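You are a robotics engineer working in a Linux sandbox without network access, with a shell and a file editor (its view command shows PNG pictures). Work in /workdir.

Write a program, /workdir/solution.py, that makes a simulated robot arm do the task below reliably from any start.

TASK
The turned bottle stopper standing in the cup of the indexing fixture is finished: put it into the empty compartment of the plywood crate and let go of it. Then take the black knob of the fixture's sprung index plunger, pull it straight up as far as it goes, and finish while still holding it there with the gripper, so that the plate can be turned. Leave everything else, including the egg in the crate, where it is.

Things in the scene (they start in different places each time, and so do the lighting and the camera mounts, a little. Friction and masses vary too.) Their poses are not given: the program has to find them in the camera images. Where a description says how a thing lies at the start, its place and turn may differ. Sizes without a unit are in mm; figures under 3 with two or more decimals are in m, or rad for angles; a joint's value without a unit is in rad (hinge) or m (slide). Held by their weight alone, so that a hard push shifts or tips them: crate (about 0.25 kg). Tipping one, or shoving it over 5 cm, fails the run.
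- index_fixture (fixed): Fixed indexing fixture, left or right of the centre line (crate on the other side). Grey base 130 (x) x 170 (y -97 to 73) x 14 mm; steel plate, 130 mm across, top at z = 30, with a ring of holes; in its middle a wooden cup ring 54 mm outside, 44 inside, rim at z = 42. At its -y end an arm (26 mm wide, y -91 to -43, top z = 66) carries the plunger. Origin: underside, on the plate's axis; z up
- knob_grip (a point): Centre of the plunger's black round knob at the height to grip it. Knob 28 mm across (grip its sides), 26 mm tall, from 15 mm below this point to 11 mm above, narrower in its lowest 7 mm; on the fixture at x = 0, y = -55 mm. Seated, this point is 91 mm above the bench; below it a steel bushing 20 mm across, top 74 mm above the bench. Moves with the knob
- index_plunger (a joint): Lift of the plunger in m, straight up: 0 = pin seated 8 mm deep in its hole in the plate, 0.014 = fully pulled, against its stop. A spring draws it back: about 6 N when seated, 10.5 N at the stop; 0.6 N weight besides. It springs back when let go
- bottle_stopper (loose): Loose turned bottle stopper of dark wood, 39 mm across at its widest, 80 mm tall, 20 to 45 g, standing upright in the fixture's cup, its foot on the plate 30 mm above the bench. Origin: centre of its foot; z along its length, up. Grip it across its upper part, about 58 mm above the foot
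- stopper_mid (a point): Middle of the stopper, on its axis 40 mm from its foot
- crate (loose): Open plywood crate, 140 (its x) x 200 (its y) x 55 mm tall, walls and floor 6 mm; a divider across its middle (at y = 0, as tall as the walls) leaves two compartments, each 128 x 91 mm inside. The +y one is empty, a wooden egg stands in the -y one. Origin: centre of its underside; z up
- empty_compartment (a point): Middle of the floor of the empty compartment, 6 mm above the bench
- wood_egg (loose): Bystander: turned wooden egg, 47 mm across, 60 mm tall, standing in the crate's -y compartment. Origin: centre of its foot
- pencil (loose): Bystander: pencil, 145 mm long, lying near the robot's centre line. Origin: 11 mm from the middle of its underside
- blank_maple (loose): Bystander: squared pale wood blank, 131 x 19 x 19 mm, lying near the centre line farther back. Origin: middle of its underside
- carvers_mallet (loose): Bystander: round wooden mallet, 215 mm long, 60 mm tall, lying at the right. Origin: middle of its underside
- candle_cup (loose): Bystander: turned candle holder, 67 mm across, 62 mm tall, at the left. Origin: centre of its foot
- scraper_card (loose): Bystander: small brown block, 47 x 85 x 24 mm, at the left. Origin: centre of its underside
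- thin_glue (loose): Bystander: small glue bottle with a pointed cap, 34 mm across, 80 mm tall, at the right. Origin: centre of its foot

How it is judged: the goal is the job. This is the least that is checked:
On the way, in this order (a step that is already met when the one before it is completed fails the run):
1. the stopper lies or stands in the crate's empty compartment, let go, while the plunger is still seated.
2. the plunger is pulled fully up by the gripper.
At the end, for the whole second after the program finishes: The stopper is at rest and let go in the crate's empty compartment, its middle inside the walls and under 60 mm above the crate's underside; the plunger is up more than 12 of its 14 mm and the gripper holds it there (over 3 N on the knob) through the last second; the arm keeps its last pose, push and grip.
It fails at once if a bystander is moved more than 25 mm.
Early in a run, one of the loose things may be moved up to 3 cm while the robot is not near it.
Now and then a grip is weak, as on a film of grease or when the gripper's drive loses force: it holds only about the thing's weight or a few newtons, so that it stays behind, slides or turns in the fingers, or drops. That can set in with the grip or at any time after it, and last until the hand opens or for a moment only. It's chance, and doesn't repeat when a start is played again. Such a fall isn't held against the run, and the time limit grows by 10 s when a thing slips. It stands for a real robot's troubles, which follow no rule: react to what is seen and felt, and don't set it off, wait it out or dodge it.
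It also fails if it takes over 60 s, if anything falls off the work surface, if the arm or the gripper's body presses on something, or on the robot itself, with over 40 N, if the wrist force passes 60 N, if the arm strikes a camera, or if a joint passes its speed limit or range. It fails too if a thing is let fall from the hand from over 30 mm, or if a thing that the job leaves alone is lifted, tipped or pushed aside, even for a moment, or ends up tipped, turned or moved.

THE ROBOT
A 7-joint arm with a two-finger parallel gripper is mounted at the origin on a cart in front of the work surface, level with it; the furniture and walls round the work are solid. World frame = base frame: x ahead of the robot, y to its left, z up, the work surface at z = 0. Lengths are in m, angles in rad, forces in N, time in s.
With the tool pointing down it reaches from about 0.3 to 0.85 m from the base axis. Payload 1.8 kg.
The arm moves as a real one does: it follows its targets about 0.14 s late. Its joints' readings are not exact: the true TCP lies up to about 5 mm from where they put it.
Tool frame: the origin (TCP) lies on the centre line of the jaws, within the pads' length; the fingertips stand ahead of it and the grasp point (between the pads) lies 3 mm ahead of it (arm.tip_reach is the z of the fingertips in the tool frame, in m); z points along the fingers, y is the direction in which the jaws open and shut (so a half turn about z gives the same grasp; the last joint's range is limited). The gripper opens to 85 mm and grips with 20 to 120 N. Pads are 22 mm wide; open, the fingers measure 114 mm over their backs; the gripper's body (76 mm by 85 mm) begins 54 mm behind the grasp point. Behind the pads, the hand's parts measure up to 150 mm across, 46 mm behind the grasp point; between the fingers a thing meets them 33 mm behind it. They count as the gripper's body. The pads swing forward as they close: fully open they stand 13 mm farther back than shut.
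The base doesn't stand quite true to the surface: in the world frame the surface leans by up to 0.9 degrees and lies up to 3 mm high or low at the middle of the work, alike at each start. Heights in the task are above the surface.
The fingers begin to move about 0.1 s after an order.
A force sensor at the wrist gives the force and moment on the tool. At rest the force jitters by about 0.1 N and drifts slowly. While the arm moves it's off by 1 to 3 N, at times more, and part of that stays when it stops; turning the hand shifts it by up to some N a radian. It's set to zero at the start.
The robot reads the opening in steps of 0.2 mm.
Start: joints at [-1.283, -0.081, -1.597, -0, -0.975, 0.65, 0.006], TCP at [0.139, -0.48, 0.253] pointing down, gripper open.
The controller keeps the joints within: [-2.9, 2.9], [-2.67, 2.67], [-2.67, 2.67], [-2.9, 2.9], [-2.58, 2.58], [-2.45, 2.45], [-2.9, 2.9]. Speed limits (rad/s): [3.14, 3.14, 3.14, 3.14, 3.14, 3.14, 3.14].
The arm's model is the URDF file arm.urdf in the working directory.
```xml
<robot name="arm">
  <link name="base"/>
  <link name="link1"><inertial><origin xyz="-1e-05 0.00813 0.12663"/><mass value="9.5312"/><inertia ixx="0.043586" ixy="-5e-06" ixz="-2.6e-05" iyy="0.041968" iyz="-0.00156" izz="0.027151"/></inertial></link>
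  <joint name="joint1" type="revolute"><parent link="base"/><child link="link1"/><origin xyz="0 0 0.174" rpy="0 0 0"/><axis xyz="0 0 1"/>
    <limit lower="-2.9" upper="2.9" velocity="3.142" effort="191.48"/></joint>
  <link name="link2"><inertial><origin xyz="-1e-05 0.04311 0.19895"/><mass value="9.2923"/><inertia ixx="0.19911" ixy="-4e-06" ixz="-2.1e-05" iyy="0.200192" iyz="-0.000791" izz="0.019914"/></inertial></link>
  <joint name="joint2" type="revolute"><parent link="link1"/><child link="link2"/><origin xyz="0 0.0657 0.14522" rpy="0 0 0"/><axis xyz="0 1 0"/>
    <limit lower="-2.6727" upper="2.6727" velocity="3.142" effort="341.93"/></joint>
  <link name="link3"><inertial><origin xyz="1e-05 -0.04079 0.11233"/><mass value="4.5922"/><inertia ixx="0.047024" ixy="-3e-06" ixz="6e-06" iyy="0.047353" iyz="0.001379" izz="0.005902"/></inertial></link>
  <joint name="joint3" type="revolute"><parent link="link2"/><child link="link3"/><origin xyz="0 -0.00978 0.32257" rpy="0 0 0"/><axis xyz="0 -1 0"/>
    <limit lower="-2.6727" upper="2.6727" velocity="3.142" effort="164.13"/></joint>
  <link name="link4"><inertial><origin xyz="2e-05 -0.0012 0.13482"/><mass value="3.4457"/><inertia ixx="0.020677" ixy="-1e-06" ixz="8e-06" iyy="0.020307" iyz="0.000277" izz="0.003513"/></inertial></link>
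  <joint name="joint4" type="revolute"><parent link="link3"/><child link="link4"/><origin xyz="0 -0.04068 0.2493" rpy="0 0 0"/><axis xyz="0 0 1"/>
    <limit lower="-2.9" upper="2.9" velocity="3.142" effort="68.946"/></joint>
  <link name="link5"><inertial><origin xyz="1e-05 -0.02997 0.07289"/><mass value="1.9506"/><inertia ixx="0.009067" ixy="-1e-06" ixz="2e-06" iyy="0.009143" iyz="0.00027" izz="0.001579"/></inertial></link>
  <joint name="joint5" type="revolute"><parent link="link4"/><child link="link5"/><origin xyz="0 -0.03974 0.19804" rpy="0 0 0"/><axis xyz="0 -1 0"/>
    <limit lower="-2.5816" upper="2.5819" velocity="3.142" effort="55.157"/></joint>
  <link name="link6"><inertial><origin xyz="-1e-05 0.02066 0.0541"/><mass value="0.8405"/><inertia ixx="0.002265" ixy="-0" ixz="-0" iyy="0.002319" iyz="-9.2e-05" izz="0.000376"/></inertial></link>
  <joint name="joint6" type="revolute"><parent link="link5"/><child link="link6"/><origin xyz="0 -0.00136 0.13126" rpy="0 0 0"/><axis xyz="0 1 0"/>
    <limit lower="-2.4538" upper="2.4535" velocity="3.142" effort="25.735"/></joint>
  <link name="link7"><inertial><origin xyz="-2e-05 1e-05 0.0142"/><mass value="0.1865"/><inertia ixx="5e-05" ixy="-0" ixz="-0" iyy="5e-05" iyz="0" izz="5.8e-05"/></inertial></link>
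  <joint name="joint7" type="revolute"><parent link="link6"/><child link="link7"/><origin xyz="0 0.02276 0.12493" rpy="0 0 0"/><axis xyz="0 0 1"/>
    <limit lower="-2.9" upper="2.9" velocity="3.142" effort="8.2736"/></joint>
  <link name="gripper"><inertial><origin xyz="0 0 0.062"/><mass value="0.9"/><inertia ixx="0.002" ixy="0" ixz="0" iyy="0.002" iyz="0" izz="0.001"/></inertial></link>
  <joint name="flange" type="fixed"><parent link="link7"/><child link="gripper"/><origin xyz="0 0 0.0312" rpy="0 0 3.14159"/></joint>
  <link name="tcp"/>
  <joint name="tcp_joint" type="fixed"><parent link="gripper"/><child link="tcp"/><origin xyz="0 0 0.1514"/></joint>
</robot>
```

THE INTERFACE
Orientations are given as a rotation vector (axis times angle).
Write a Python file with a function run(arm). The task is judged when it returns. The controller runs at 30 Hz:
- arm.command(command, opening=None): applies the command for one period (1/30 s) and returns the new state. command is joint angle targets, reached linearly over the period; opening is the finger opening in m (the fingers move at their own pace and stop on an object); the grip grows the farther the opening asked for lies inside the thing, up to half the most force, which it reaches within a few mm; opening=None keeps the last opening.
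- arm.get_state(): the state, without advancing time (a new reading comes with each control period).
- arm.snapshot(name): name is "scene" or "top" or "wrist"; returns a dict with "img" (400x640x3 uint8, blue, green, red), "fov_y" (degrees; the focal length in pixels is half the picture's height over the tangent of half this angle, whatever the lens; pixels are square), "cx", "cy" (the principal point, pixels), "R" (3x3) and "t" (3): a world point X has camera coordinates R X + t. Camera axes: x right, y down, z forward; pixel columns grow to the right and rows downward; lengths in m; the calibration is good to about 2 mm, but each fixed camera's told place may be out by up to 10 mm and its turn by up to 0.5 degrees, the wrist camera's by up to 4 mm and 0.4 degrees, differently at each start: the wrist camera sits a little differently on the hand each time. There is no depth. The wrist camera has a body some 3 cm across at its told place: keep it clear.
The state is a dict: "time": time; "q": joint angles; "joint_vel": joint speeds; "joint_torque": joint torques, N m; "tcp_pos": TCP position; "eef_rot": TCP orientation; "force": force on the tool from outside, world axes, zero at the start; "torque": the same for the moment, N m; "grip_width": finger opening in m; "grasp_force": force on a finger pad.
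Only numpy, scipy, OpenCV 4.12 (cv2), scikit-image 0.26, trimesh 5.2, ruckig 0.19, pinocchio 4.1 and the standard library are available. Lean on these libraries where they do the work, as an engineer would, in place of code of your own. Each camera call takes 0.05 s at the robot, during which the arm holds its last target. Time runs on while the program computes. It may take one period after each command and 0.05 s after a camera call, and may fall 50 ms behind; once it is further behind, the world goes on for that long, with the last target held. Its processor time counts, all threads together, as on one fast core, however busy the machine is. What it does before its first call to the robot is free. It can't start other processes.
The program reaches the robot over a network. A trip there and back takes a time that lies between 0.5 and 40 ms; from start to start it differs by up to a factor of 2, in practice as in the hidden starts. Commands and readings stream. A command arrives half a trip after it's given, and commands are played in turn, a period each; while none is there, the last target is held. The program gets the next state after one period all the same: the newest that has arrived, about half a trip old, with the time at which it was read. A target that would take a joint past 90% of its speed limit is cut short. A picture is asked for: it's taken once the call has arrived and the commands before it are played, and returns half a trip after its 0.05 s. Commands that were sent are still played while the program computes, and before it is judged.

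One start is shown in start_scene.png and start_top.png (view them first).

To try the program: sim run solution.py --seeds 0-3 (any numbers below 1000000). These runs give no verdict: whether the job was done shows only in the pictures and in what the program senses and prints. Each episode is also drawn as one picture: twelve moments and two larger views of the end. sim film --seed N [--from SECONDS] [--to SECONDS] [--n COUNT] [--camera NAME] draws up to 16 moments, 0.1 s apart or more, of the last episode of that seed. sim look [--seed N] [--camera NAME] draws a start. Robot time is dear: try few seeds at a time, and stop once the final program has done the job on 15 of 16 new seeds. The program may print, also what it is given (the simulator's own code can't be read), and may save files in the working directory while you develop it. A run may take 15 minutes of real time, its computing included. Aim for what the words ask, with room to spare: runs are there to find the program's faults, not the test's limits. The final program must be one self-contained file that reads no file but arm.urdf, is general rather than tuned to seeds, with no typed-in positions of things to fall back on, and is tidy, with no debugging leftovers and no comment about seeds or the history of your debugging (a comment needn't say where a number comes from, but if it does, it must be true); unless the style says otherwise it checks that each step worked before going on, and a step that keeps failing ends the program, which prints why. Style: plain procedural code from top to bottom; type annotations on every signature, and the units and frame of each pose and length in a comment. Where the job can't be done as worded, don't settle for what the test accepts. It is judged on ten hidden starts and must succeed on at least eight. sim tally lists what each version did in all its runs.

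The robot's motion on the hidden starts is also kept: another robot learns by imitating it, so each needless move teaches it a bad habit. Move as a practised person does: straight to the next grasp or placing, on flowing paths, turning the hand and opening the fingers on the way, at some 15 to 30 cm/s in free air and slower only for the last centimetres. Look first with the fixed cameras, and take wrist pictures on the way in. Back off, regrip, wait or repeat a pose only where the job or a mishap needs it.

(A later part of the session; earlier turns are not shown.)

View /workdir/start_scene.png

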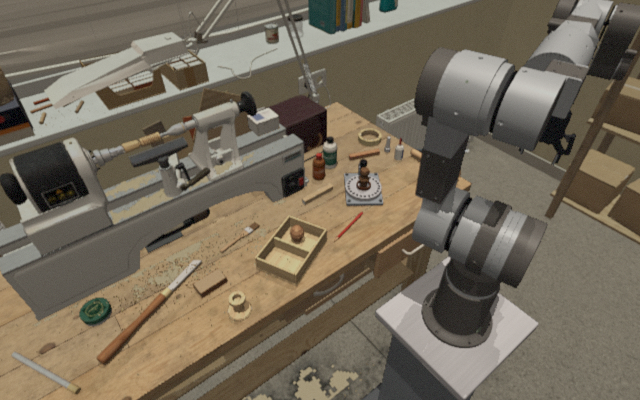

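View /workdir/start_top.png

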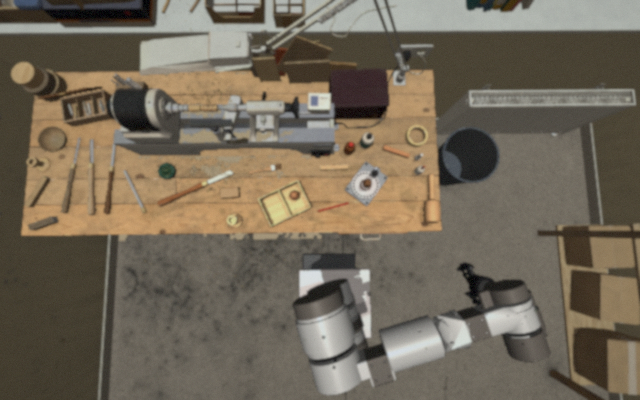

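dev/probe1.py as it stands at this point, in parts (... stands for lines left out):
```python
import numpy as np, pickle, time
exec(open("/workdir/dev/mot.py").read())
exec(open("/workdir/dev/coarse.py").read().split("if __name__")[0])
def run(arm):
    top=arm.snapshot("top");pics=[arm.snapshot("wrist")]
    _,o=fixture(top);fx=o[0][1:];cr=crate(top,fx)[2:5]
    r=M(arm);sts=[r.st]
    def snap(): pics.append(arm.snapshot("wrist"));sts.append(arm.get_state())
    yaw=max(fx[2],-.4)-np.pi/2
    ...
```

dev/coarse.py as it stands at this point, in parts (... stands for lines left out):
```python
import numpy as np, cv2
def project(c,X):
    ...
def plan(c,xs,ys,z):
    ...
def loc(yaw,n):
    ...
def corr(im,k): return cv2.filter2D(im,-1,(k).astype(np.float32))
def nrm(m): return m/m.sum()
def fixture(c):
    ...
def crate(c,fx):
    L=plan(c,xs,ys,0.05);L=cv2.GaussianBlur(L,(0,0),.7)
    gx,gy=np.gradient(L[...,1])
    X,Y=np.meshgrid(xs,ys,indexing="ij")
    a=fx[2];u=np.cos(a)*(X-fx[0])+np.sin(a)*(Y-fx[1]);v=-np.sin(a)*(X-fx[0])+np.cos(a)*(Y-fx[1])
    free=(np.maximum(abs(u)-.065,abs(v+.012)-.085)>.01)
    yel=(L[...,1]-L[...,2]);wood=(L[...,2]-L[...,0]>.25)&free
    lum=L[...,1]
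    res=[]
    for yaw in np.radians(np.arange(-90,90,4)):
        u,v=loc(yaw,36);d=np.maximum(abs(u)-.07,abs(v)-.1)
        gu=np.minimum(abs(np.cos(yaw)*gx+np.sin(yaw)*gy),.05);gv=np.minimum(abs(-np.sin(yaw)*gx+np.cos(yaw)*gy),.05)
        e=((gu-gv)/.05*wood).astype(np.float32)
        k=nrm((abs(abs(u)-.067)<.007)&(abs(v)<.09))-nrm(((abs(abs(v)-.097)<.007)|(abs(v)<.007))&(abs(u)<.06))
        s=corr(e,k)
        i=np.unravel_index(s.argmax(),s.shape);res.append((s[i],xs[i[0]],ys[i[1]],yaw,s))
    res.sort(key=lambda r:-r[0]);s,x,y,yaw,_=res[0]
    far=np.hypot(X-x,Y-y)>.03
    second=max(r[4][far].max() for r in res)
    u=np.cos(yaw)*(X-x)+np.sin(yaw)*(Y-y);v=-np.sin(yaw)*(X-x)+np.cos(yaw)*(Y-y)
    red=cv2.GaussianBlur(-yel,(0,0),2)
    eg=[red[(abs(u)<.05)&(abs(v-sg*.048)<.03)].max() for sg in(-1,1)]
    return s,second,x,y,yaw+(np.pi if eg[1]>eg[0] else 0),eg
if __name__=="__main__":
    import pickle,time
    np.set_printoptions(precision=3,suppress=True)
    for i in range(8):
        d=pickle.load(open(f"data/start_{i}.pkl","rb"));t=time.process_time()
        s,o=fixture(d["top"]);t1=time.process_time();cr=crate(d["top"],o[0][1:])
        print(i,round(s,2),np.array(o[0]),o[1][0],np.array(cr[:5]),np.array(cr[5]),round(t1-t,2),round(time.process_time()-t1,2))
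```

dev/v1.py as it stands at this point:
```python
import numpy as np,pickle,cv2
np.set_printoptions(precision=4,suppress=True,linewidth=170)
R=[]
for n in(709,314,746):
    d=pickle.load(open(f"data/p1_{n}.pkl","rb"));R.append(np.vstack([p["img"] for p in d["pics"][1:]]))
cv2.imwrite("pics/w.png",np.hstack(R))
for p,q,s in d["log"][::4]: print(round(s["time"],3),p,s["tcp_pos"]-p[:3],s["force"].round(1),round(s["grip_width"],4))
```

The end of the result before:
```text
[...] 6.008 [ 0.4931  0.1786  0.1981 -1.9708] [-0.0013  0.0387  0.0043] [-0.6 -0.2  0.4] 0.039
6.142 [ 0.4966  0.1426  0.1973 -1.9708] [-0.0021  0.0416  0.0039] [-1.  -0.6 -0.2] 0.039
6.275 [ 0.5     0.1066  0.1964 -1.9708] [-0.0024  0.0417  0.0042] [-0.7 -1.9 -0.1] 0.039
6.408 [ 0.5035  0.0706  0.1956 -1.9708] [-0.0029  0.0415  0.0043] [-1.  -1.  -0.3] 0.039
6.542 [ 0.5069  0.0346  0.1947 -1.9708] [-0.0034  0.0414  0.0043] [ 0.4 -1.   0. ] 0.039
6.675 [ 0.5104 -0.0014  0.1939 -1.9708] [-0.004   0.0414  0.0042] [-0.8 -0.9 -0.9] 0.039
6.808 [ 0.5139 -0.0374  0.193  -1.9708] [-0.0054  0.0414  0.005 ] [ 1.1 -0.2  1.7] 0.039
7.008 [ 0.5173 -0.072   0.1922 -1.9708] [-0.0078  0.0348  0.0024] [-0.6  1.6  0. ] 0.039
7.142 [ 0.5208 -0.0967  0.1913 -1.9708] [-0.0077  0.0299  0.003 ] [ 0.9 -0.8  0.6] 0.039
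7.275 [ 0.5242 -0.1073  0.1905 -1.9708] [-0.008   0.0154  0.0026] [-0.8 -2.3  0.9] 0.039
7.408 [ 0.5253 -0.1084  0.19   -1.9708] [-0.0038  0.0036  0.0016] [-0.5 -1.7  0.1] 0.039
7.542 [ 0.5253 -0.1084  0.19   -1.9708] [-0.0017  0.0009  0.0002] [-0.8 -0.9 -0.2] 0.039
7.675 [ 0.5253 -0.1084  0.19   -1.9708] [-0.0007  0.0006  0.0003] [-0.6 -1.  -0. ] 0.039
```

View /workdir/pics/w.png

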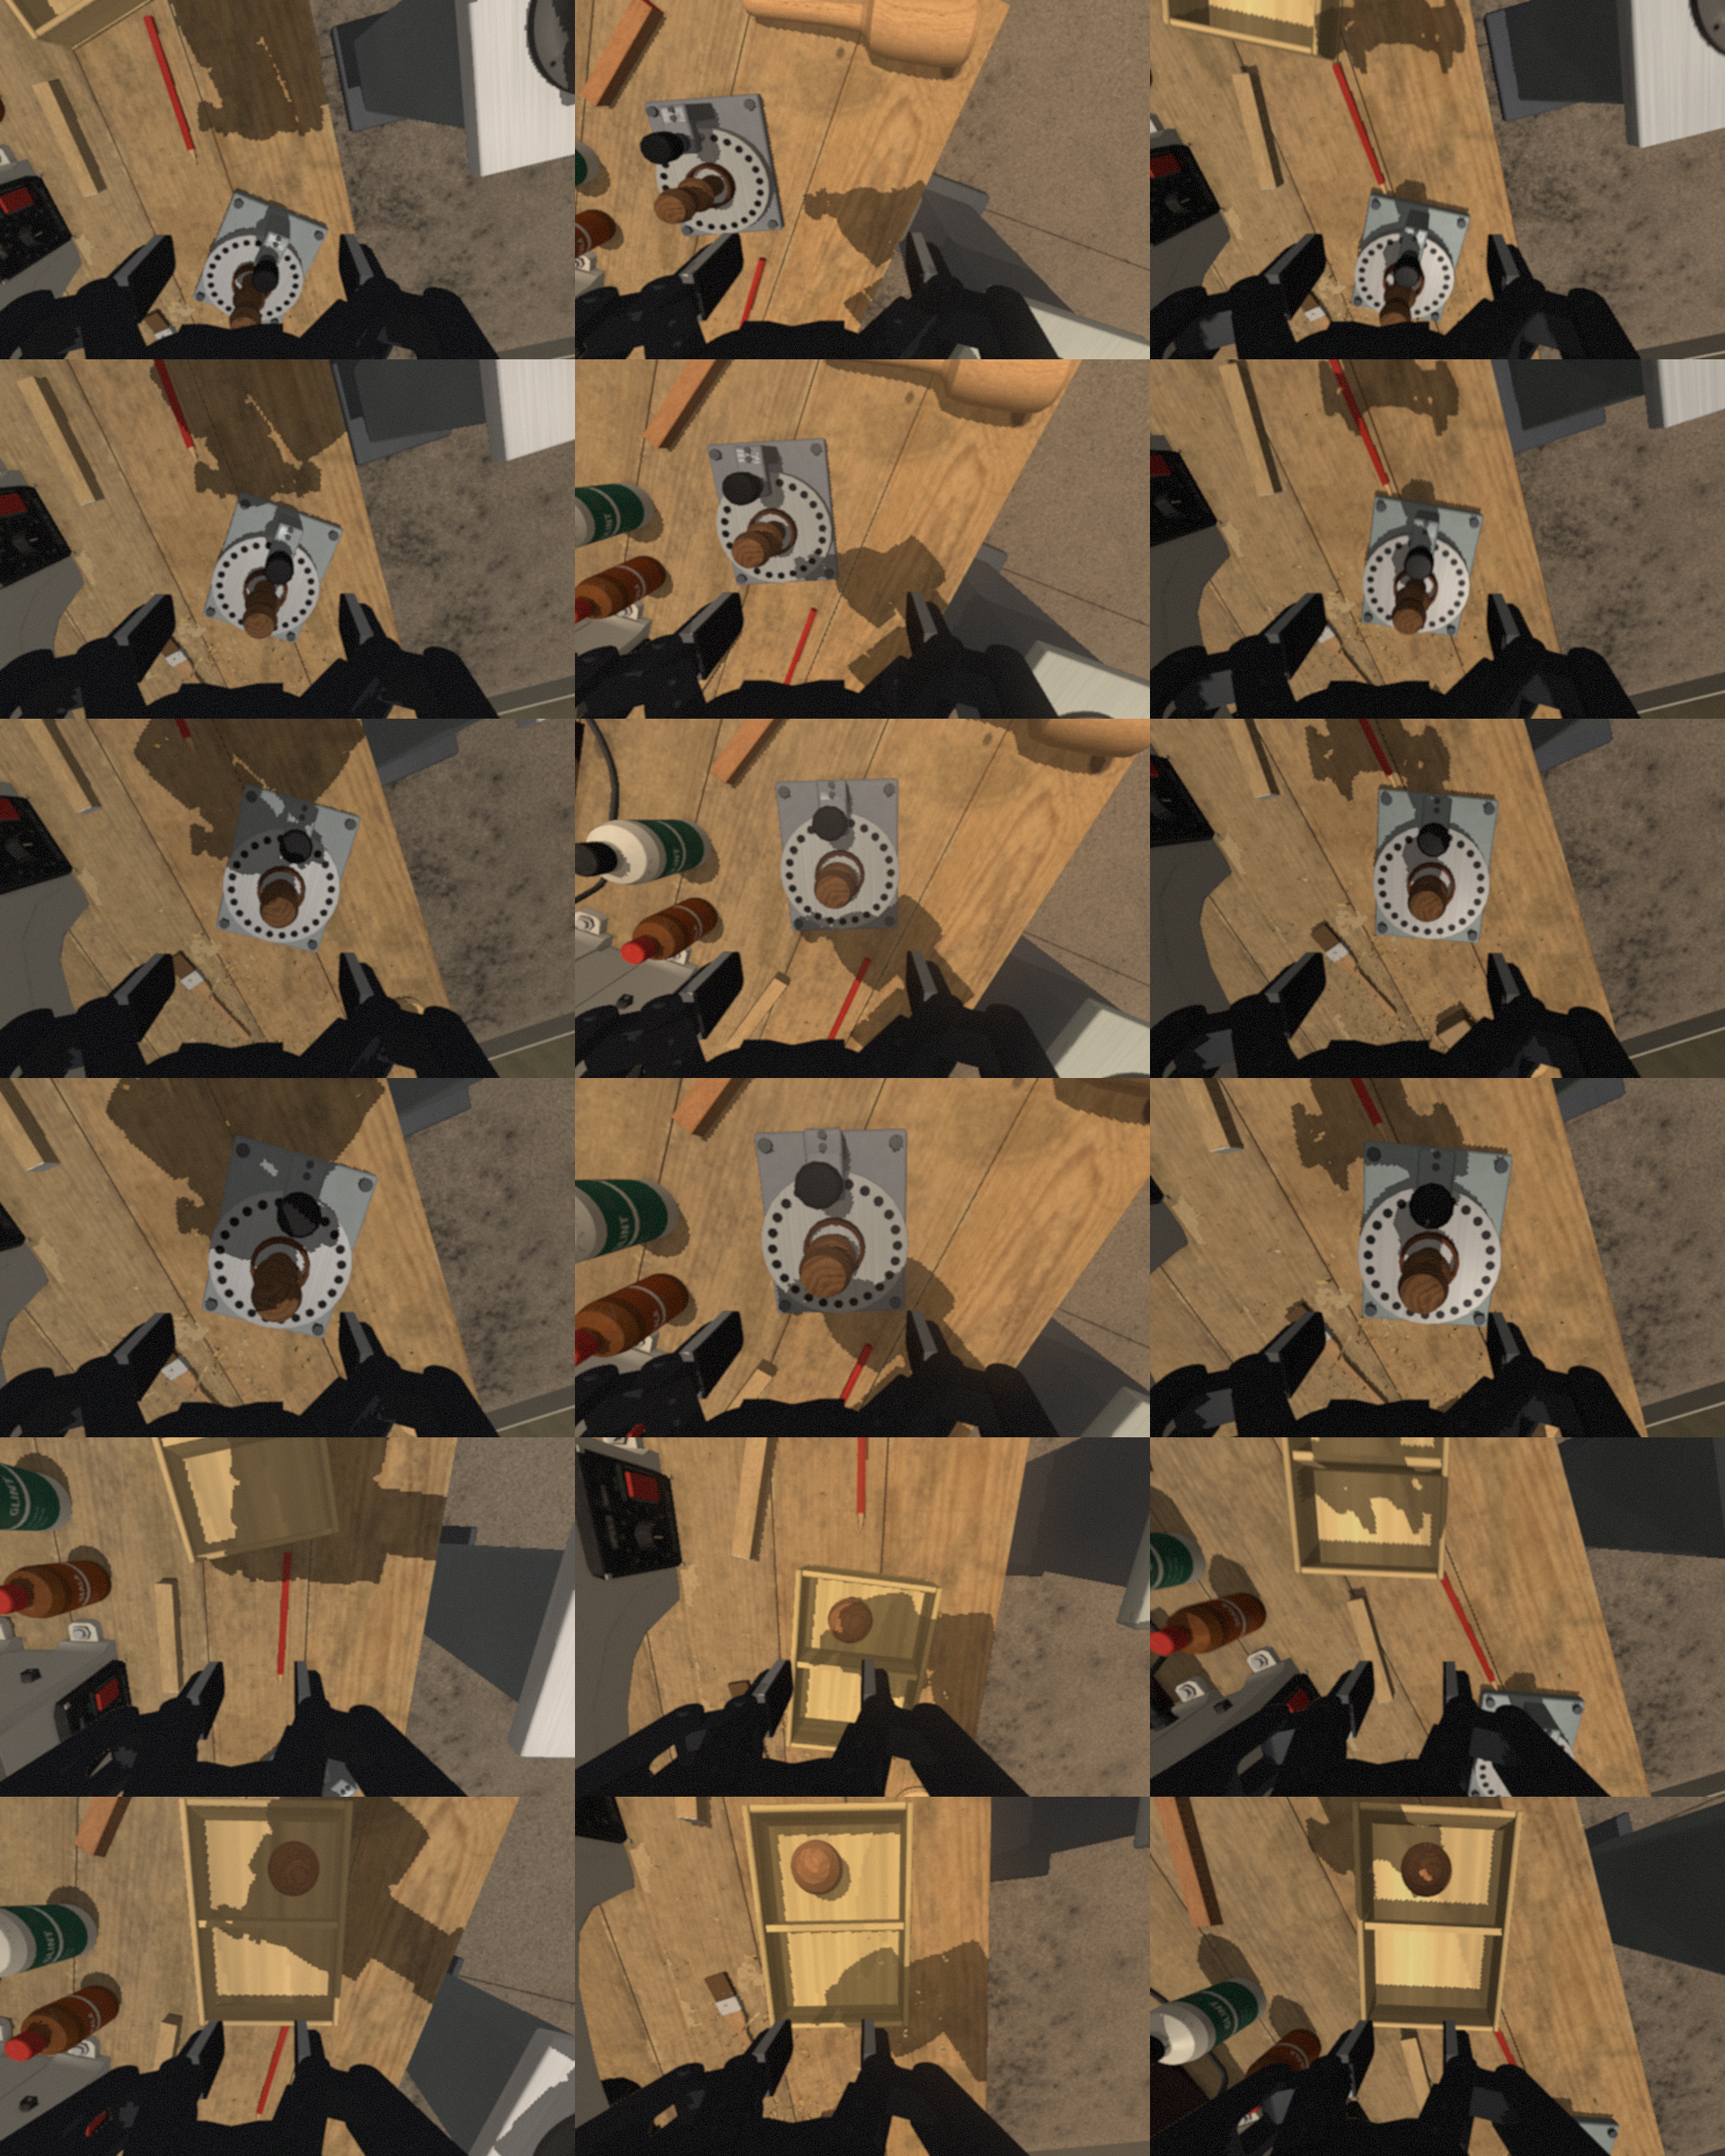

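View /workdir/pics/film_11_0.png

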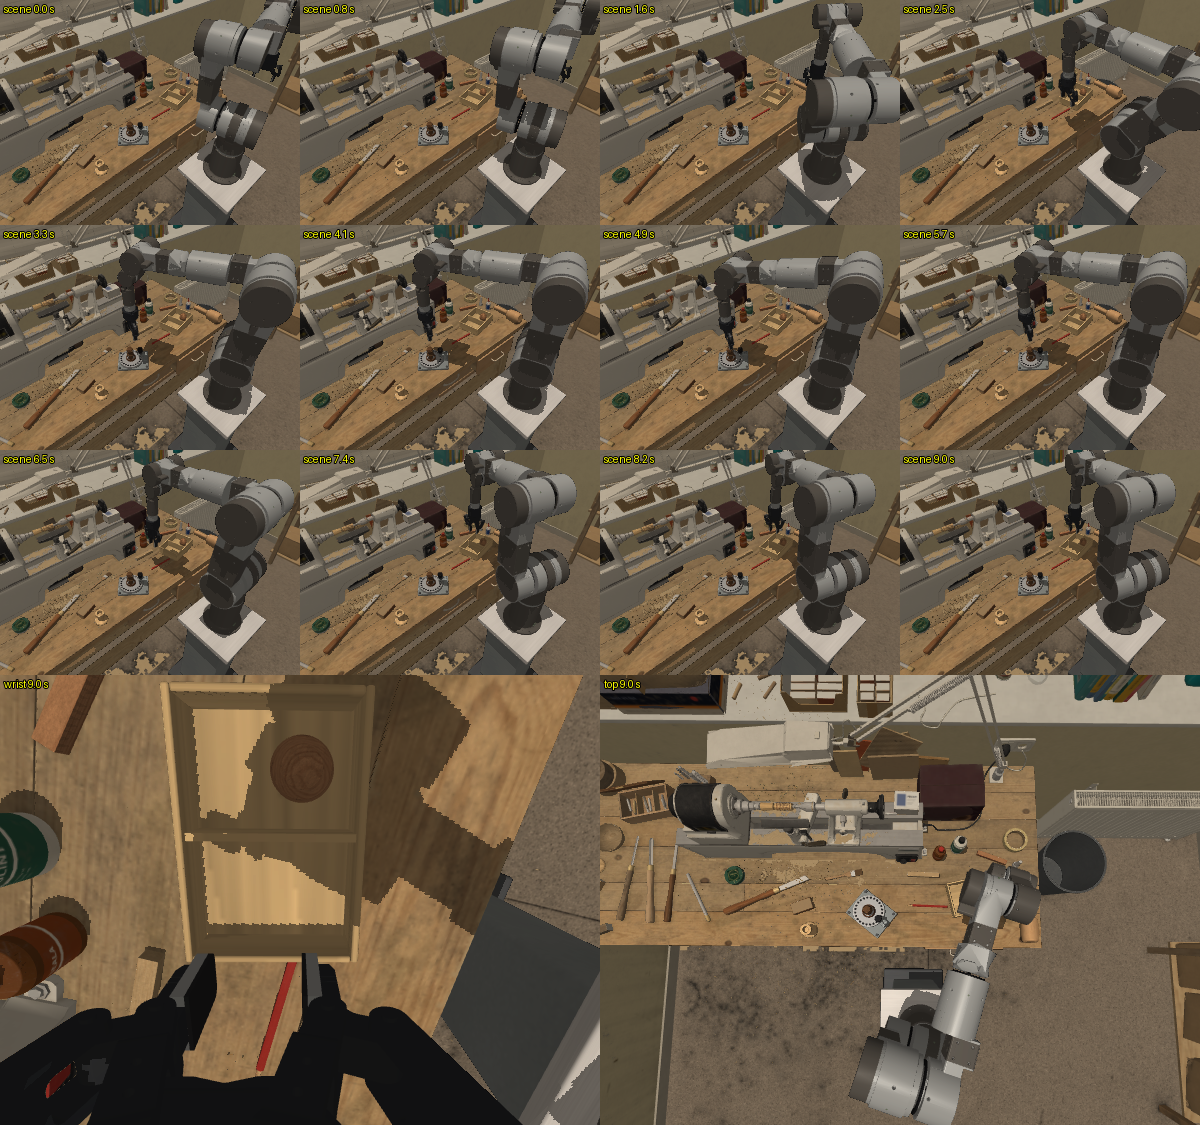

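```bash
cd /workdir; cat > dev/v2.py <<'E'
import numpy as np,pickle,cv2
exec(open("dev/coarse.py").read().split("if __name__")[0])
rows=[]
for n in(709,314,746):
    d=pickle.load(open(f"data/p1_{n}.pkl","rb"));r=[]
    for k in(1,2,4):
        c=d["pics"][k];u,v=project(c,np.r_[d["fx"][:2],.06])
        r.append(cv2.resize(cv2.getRectSubPix((255*(c["img"]/255.)**.7).astype(np.uint8),(190,190),(u,v)),None,fx=3,fy=3,interpolation=cv2.INTER_CUBIC))
    rows.append(np.hstack(r))
cv2.imwrite("pics/w.png",np.vstack(rows))
E
python3 dev/v2.py
```

View /workdir/pics/w.png

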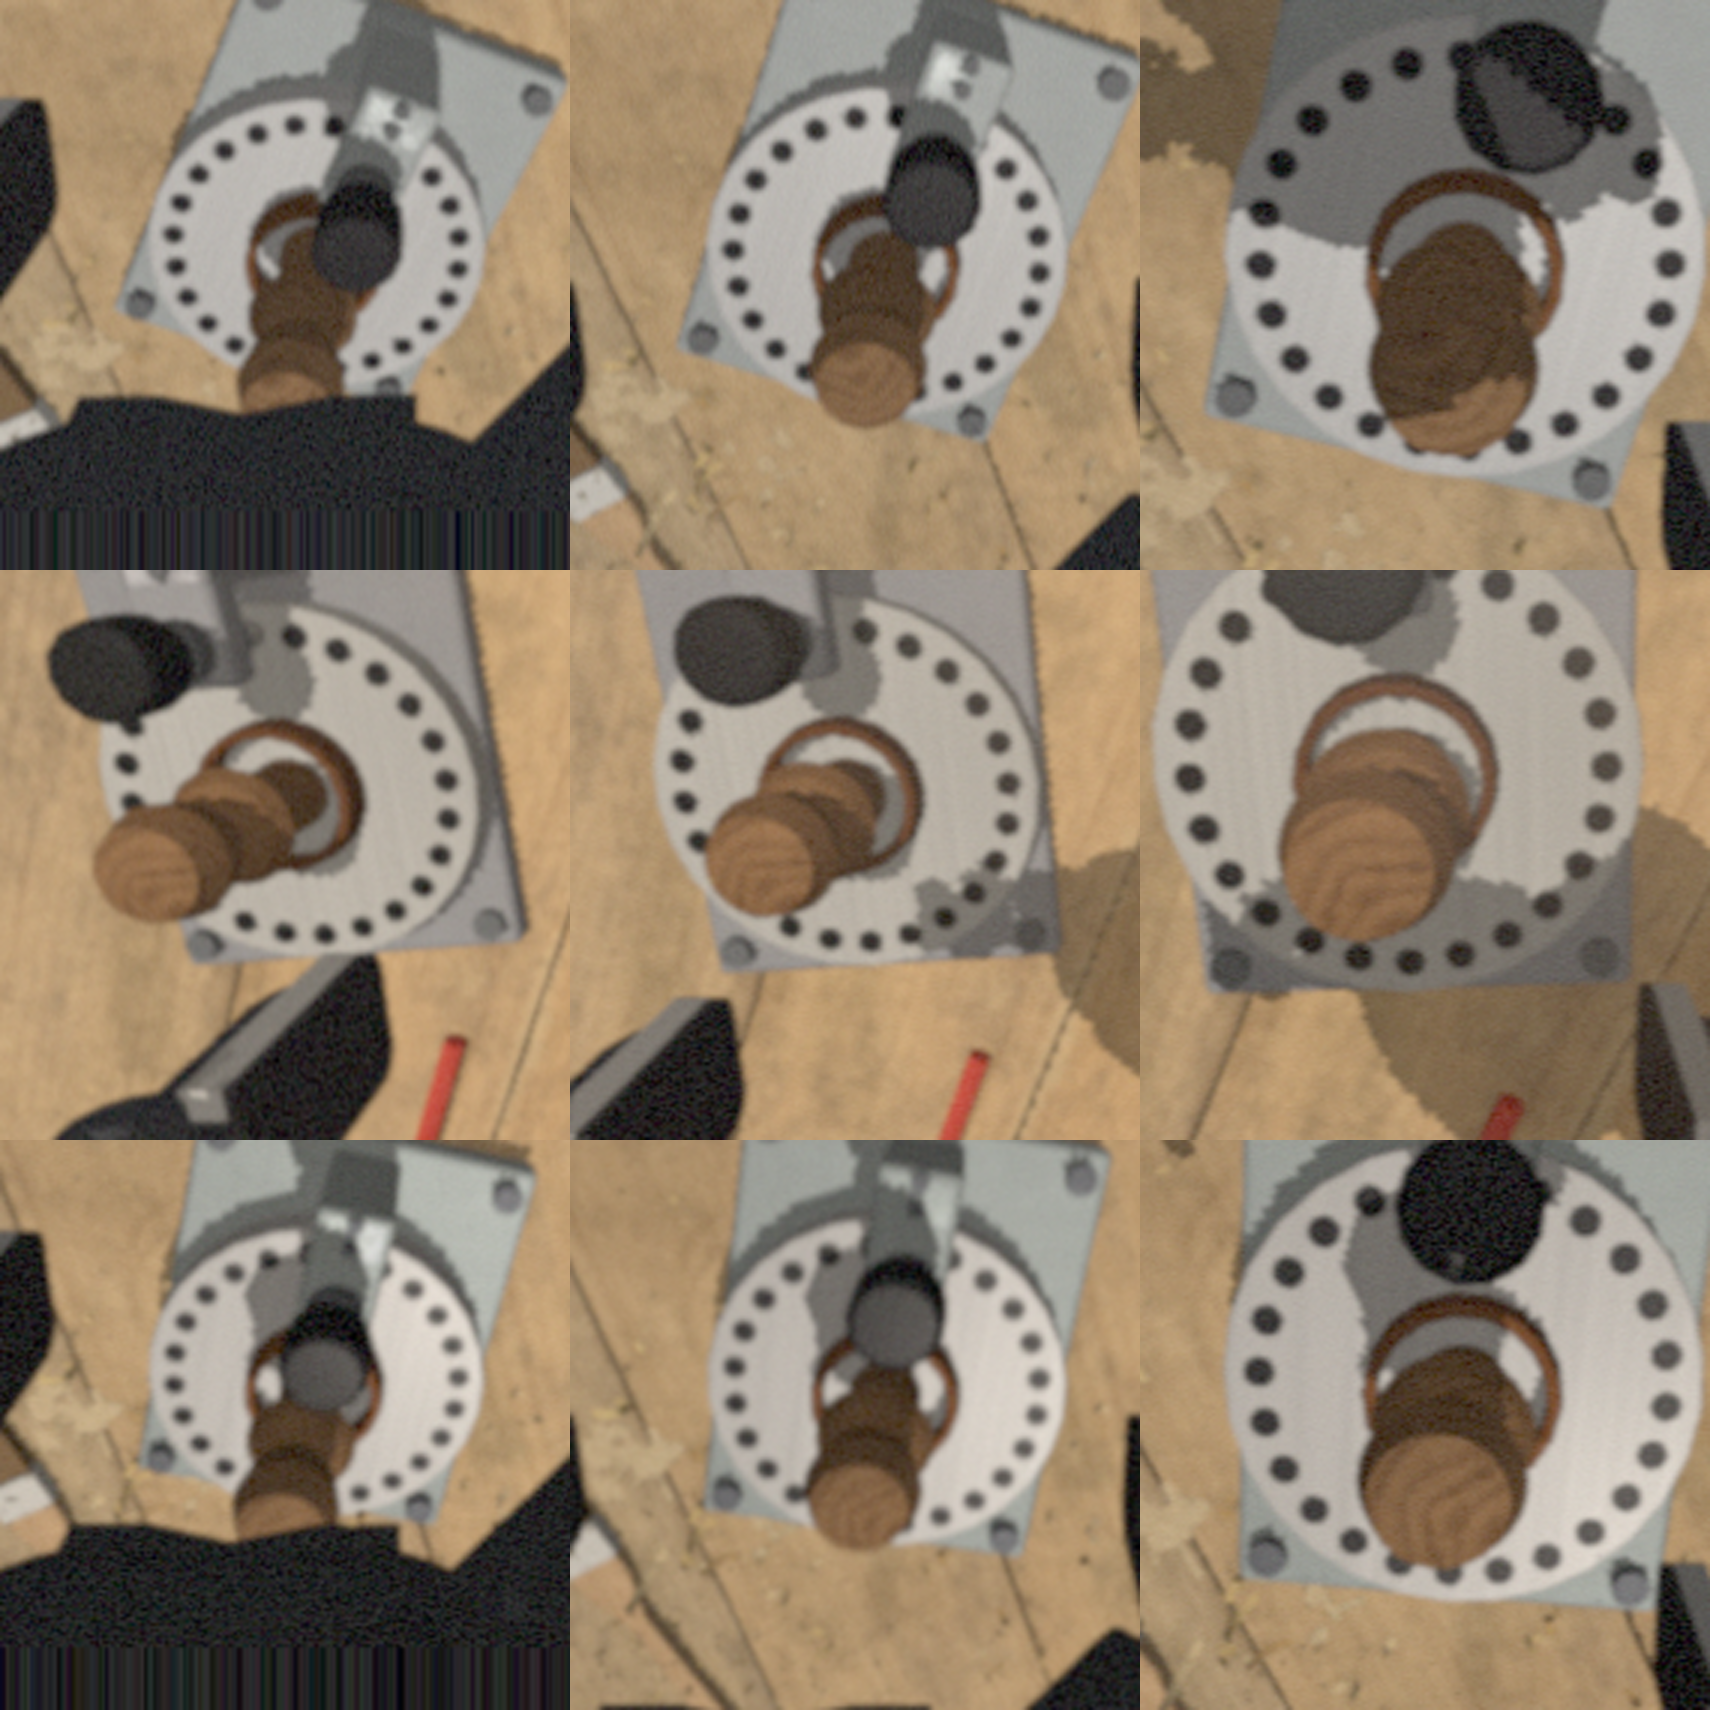

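```bash
cd /workdir; cat > dev/fine.py <<'E'
import numpy as np,pickle,cv2,time
from scipy.optimize import least_squares
from scipy.spatial.transform import Rotation as Rot
exec(open("dev/coarse.py").read().split("if __name__")[0])
np.set_printoptions(precision=2,suppress=True,linewidth=170)
def ring(c,g):
    a=np.arange(-100,101)*.001;L=plan(c,g[0]+a,g[1]+a,.03)[...,1]
    bh=cv2.morphologyEx(cv2.GaussianBlur(L,(0,0),.8),cv2.MORPH_BLACKHAT,cv2.getStructuringElement(cv2.MORPH_ELLIPSE,(11,11)))
    n,lab,st,cen=cv2.connectedComponentsWithStats((bh>.4).astype(np.uint8))
    ok=(st[:,4]>15)&(st[:,4]<65)&(st[:,2:4].max(1)<11)
    P=np.array(g[:2])+(cen[ok][:,::-1]-100)*.001
    b=np.arange(-40,41,2)*.001;C=np.stack(np.meshgrid(b,b),-1).reshape(-1,2)+g[:2]
    r=np.linalg.norm(C[:,None]-P,axis=2)-.055
    k=np.exp(-(r/.003)**2).sum(1).argmax();P=P[abs(r[k])<.004];c0=C[k]
    th=np.arctan2(*(P-c0).T[::-1]);ph=np.angle(np.exp(24j*th).sum())/24;s=np.pi/12
    ph+=s*np.round((g[2]-ph)/s);th=s*np.round((th-ph)/s)
    uv=project(c,np.c_[P,np.full(len(P),.03)])
    f=lambda p:(project(c,p[:3]+.055*np.c_[np.cos(th+p[3]),np.sin(th+p[3]),0*th])-uv).ravel()
    o=least_squares(f,[*c0,.03,ph],loss="soft_l1",f_scale=.5)
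    return o.x,len(P),np.sqrt(np.mean(o.fun**2))
def mount(c,s,tip=.009,hw=.011,half=.0427,show=None):
    Rt=Rot.from_rotvec(s["eef_rot"]).as_matrix()
    A=[];B=[];e=.0006
    for sg in(-1,1):
        for z in np.linspace(tip-.025,tip-.002,12):
            A.append([hw-e,sg*half,z]);B.append([hw+e,sg*(half+e),z])
        for z in np.linspace(tip-.02,tip-.002,8):
            A.append([-hw+e,sg*(half+e/2),z]);B.append([-hw-e,sg*(half-e/2),z])
        for x in np.linspace(-.009,.009,12):
            A.append([x,sg*(half+e),tip-e]);B.append([x,sg*(half-e),tip+e])
    A=np.array(A);B=np.array(B);L=np.sqrt(cv2.GaussianBlur(c["img"].astype(np.float32).mean(2),(0,0),.6))
    d=np.zeros(3)
    for step,n in((.001,6),(.00025,4)):
        a=np.arange(-n,n+1)*step;D=d+np.stack(np.meshgrid(a,a,a),-1).reshape(-1,3)
        sm=lambda P:cv2.remap(L,project(c,(P-D[:,None])@Rt.T+s["tcp_pos"]).astype(np.float32),None,cv2.INTER_LINEAR)
        sc=(sm(B)-sm(A)).mean(1);d=D[sc.argmax()]
    if show is not None:
        im=cv2.resize((255*(c["img"][235:375,115:440]/255.)**.6).astype(np.uint8),None,fx=4,fy=4,interpolation=cv2.INTER_CUBIC)
        for u,v in (project(c,((A+B)/2-d)@Rt.T+s["tcp_pos"])-[115,235]+.5)*4-.5: cv2.circle(im,(round(u),round(v)),1,(0,0,255),-1)
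        show.append(im)
    return d,sc.max()
if __name__=="__main__":
  sh=[]
  for i in range(8):
    d=pickle.load(open(f"data/start_{i}.pkl","rb"));r=mount(d["wrist"],d["state"],show=sh);print(i,r[0]*1000,r[1])
  cv2.imwrite("pics/w.png",np.vstack(sh[:3]))
  for n in(709,314,746):
    d=pickle.load(open(f"data/p1_{n}.pkl","rb"));print(np.array(d["fx"])*[1000,1000,57.3])
    for k in range(1,5):
        t=time.process_time();p,m,e=ring(d["pics"][k],d["fx"]);print("  ",p*[1000,1000,1000,57.3],m,round(e,2),round(time.process_time()-t,3), mount(d["pics"][k],d["sts"][k])[0]*1000)
E
python3 dev/fine.py
```

View /workdir/pics/w.png

```text
0 [ 0.5  -1.75  3.5 ] 3.8138137
1 [-0.25  2.25  2.  ] 4.0906186
2 [ 1.   -1.    1.25] 4.274852
3 [-2.   -0.5   3.75] 4.218761
4 [-2.25 -0.5  -1.5 ] 3.592608
5 [-4.5  -1.25  0.  ] 4.5660076
6 [-1.5  -1.75  5.25] 4.479806
7 [-1.5   0.75  2.75] 4.6234264
[471.05 209.71 -36.  ]
   [464.32 216.04  35.56 -37.81] 19 0.24 0.015 [-7.    1.   -6.75]
   [464.32 216.32  34.82 -37.82] 18 0.14 0.012 [-7.    1.25 -5.25]
   [464.49 216.56  33.92 -37.88] 21 0.14 0.011 [ 0.5  -1.75  3.5 ]
   [464.44 216.36  33.76 -37.95] 19 0.23 0.011 [ 0.5 -1.5  3.5]
[ 555.12 -185.04   24.  ]
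   [ 568.87 -194.22   35.07   25.53] 17 0.3 0.011 [ 4.   -5.75 -2.75]
   [ 568.88 -193.88   34.67   25.53] 18 0.18 0.009 [ 2.25 -7.   -5.75]
   [ 568.79 -193.42   33.86   25.54] 21 0.22 0.01 [-0.25  2.25  2.5 ]
   [ 568.72 -193.81   33.48   25.5 ] 21 0.22 0.014 [0.  2.5 2.5]
[482.   246.39 -30.  ]
   [475.03 250.11  32.66 -28.14] 19 0.27 0.014 [-7.   -3.25  1.75]
   [474.7  250.43  32.14 -28.16] 17 0.17 0.013 [-7.  -2.5  2.5]
   [474.08 249.63  32.14 -28.11] 21 0.15 0.014 [ 1.   -1.    1.25]
   [474.49 249.34  32.22 -28.14] 21 0.41 0.016 [ 1.25 -0.75  1.25]
```

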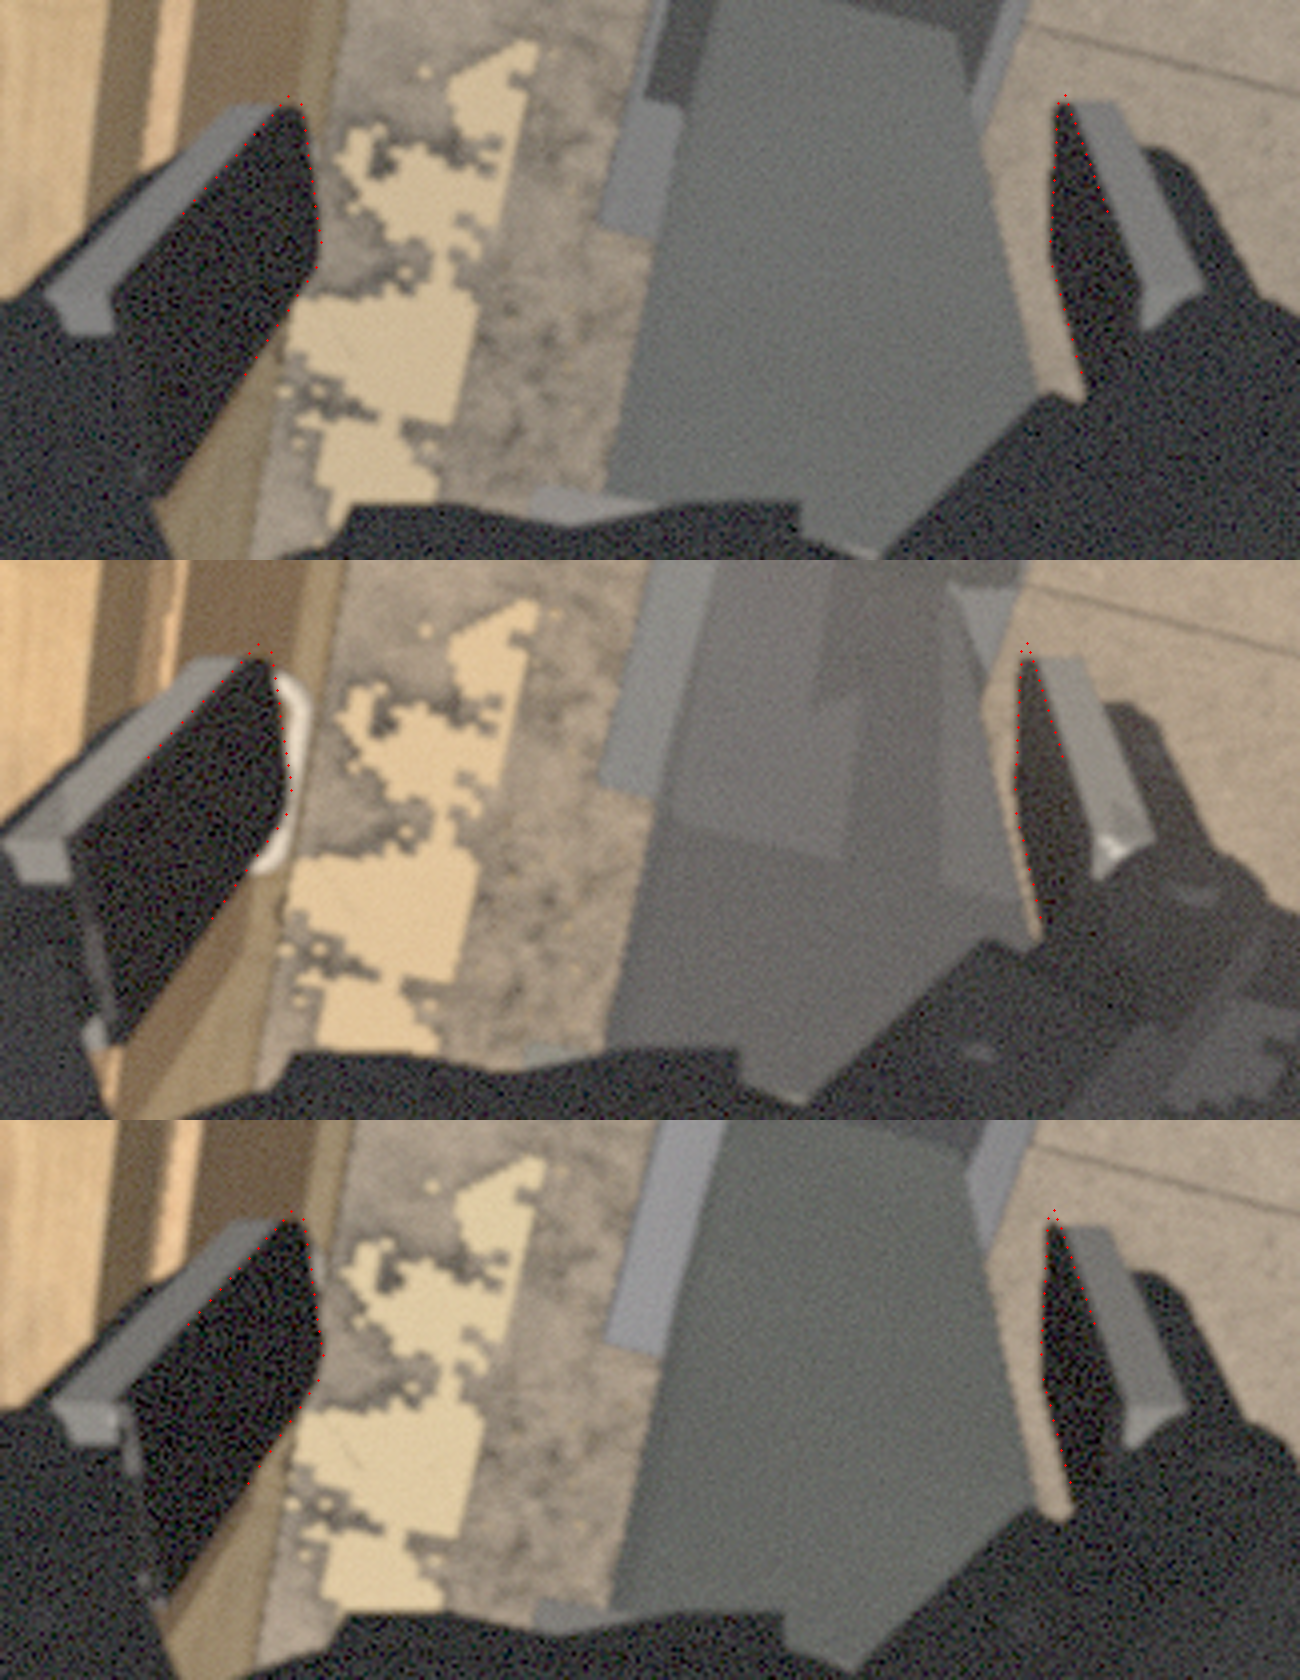

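```bash
cd /workdir; cat > dev/v3.py <<'E'
exec(open("dev/fine.py").read().split('\nif __name__=="__main__":\n  sh')[0])
rows=[]
prof=[(0,11),(22,11),(28,19.5),(36,19),(46,15),(58,17.5),(68,18),(80,15)]
for n in(709,314,746):
    d=pickle.load(open(f"data/p1_{n}.pkl","rb"));r=[]
    for k in(1,3,4):
        c=d["pics"][k];p,_,_=ring(c,d["fx"]);u,v=project(c,p[:3]+[0,0,.04])
        im=cv2.resize(cv2.getRectSubPix((255*(c["img"]/255.)**.7).astype(np.uint8),(140,140),(u,v)),None,fx=4,fy=4,interpolation=cv2.INTER_CUBIC)
        t=np.linspace(0,6.28,40);C=np.c_[np.cos(t),np.sin(t),0*t]
        for P,col in[(p[:3]+[0,0,z/1e3]+C*rr/1e3,cl) for z,rr,cl in((0,11,(255,0,0)),(30,19.5,(0,255,0)),(68,18,(0,255,255)),(80,15,(0,0,255)))]+[(p[:3]+[.055*np.sin(p[3]),-.055*np.cos(p[3]),.069]+C*.014,(0,255,0))]:
            for a,b in (project(c,P)-[u,v]+70)*4-.5: cv2.circle(im,(round(a),round(b)),1,col,-1)
        r.append(im)
    rows.append(np.hstack(r))
cv2.imwrite("pics/w.png",np.vstack(rows))
r=[]
for n in(709,314,746):
    d=pickle.load(open(f"data/p1_{n}.pkl","rb"));a=np.arange(-140,140)*.001
    L=plan(d["pics"][6],d["cr"][0]+a,d["cr"][1]+a,.055)
    r.append(cv2.resize(np.clip((L-3.3)*125,0,255).astype(np.uint8),None,fx=2,fy=2))
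cv2.imwrite("pics/w2.png",np.hstack(r))
E
python3 dev/v3.py
```

View /workdir/pics/w.png

View /workdir/pics/w2.png

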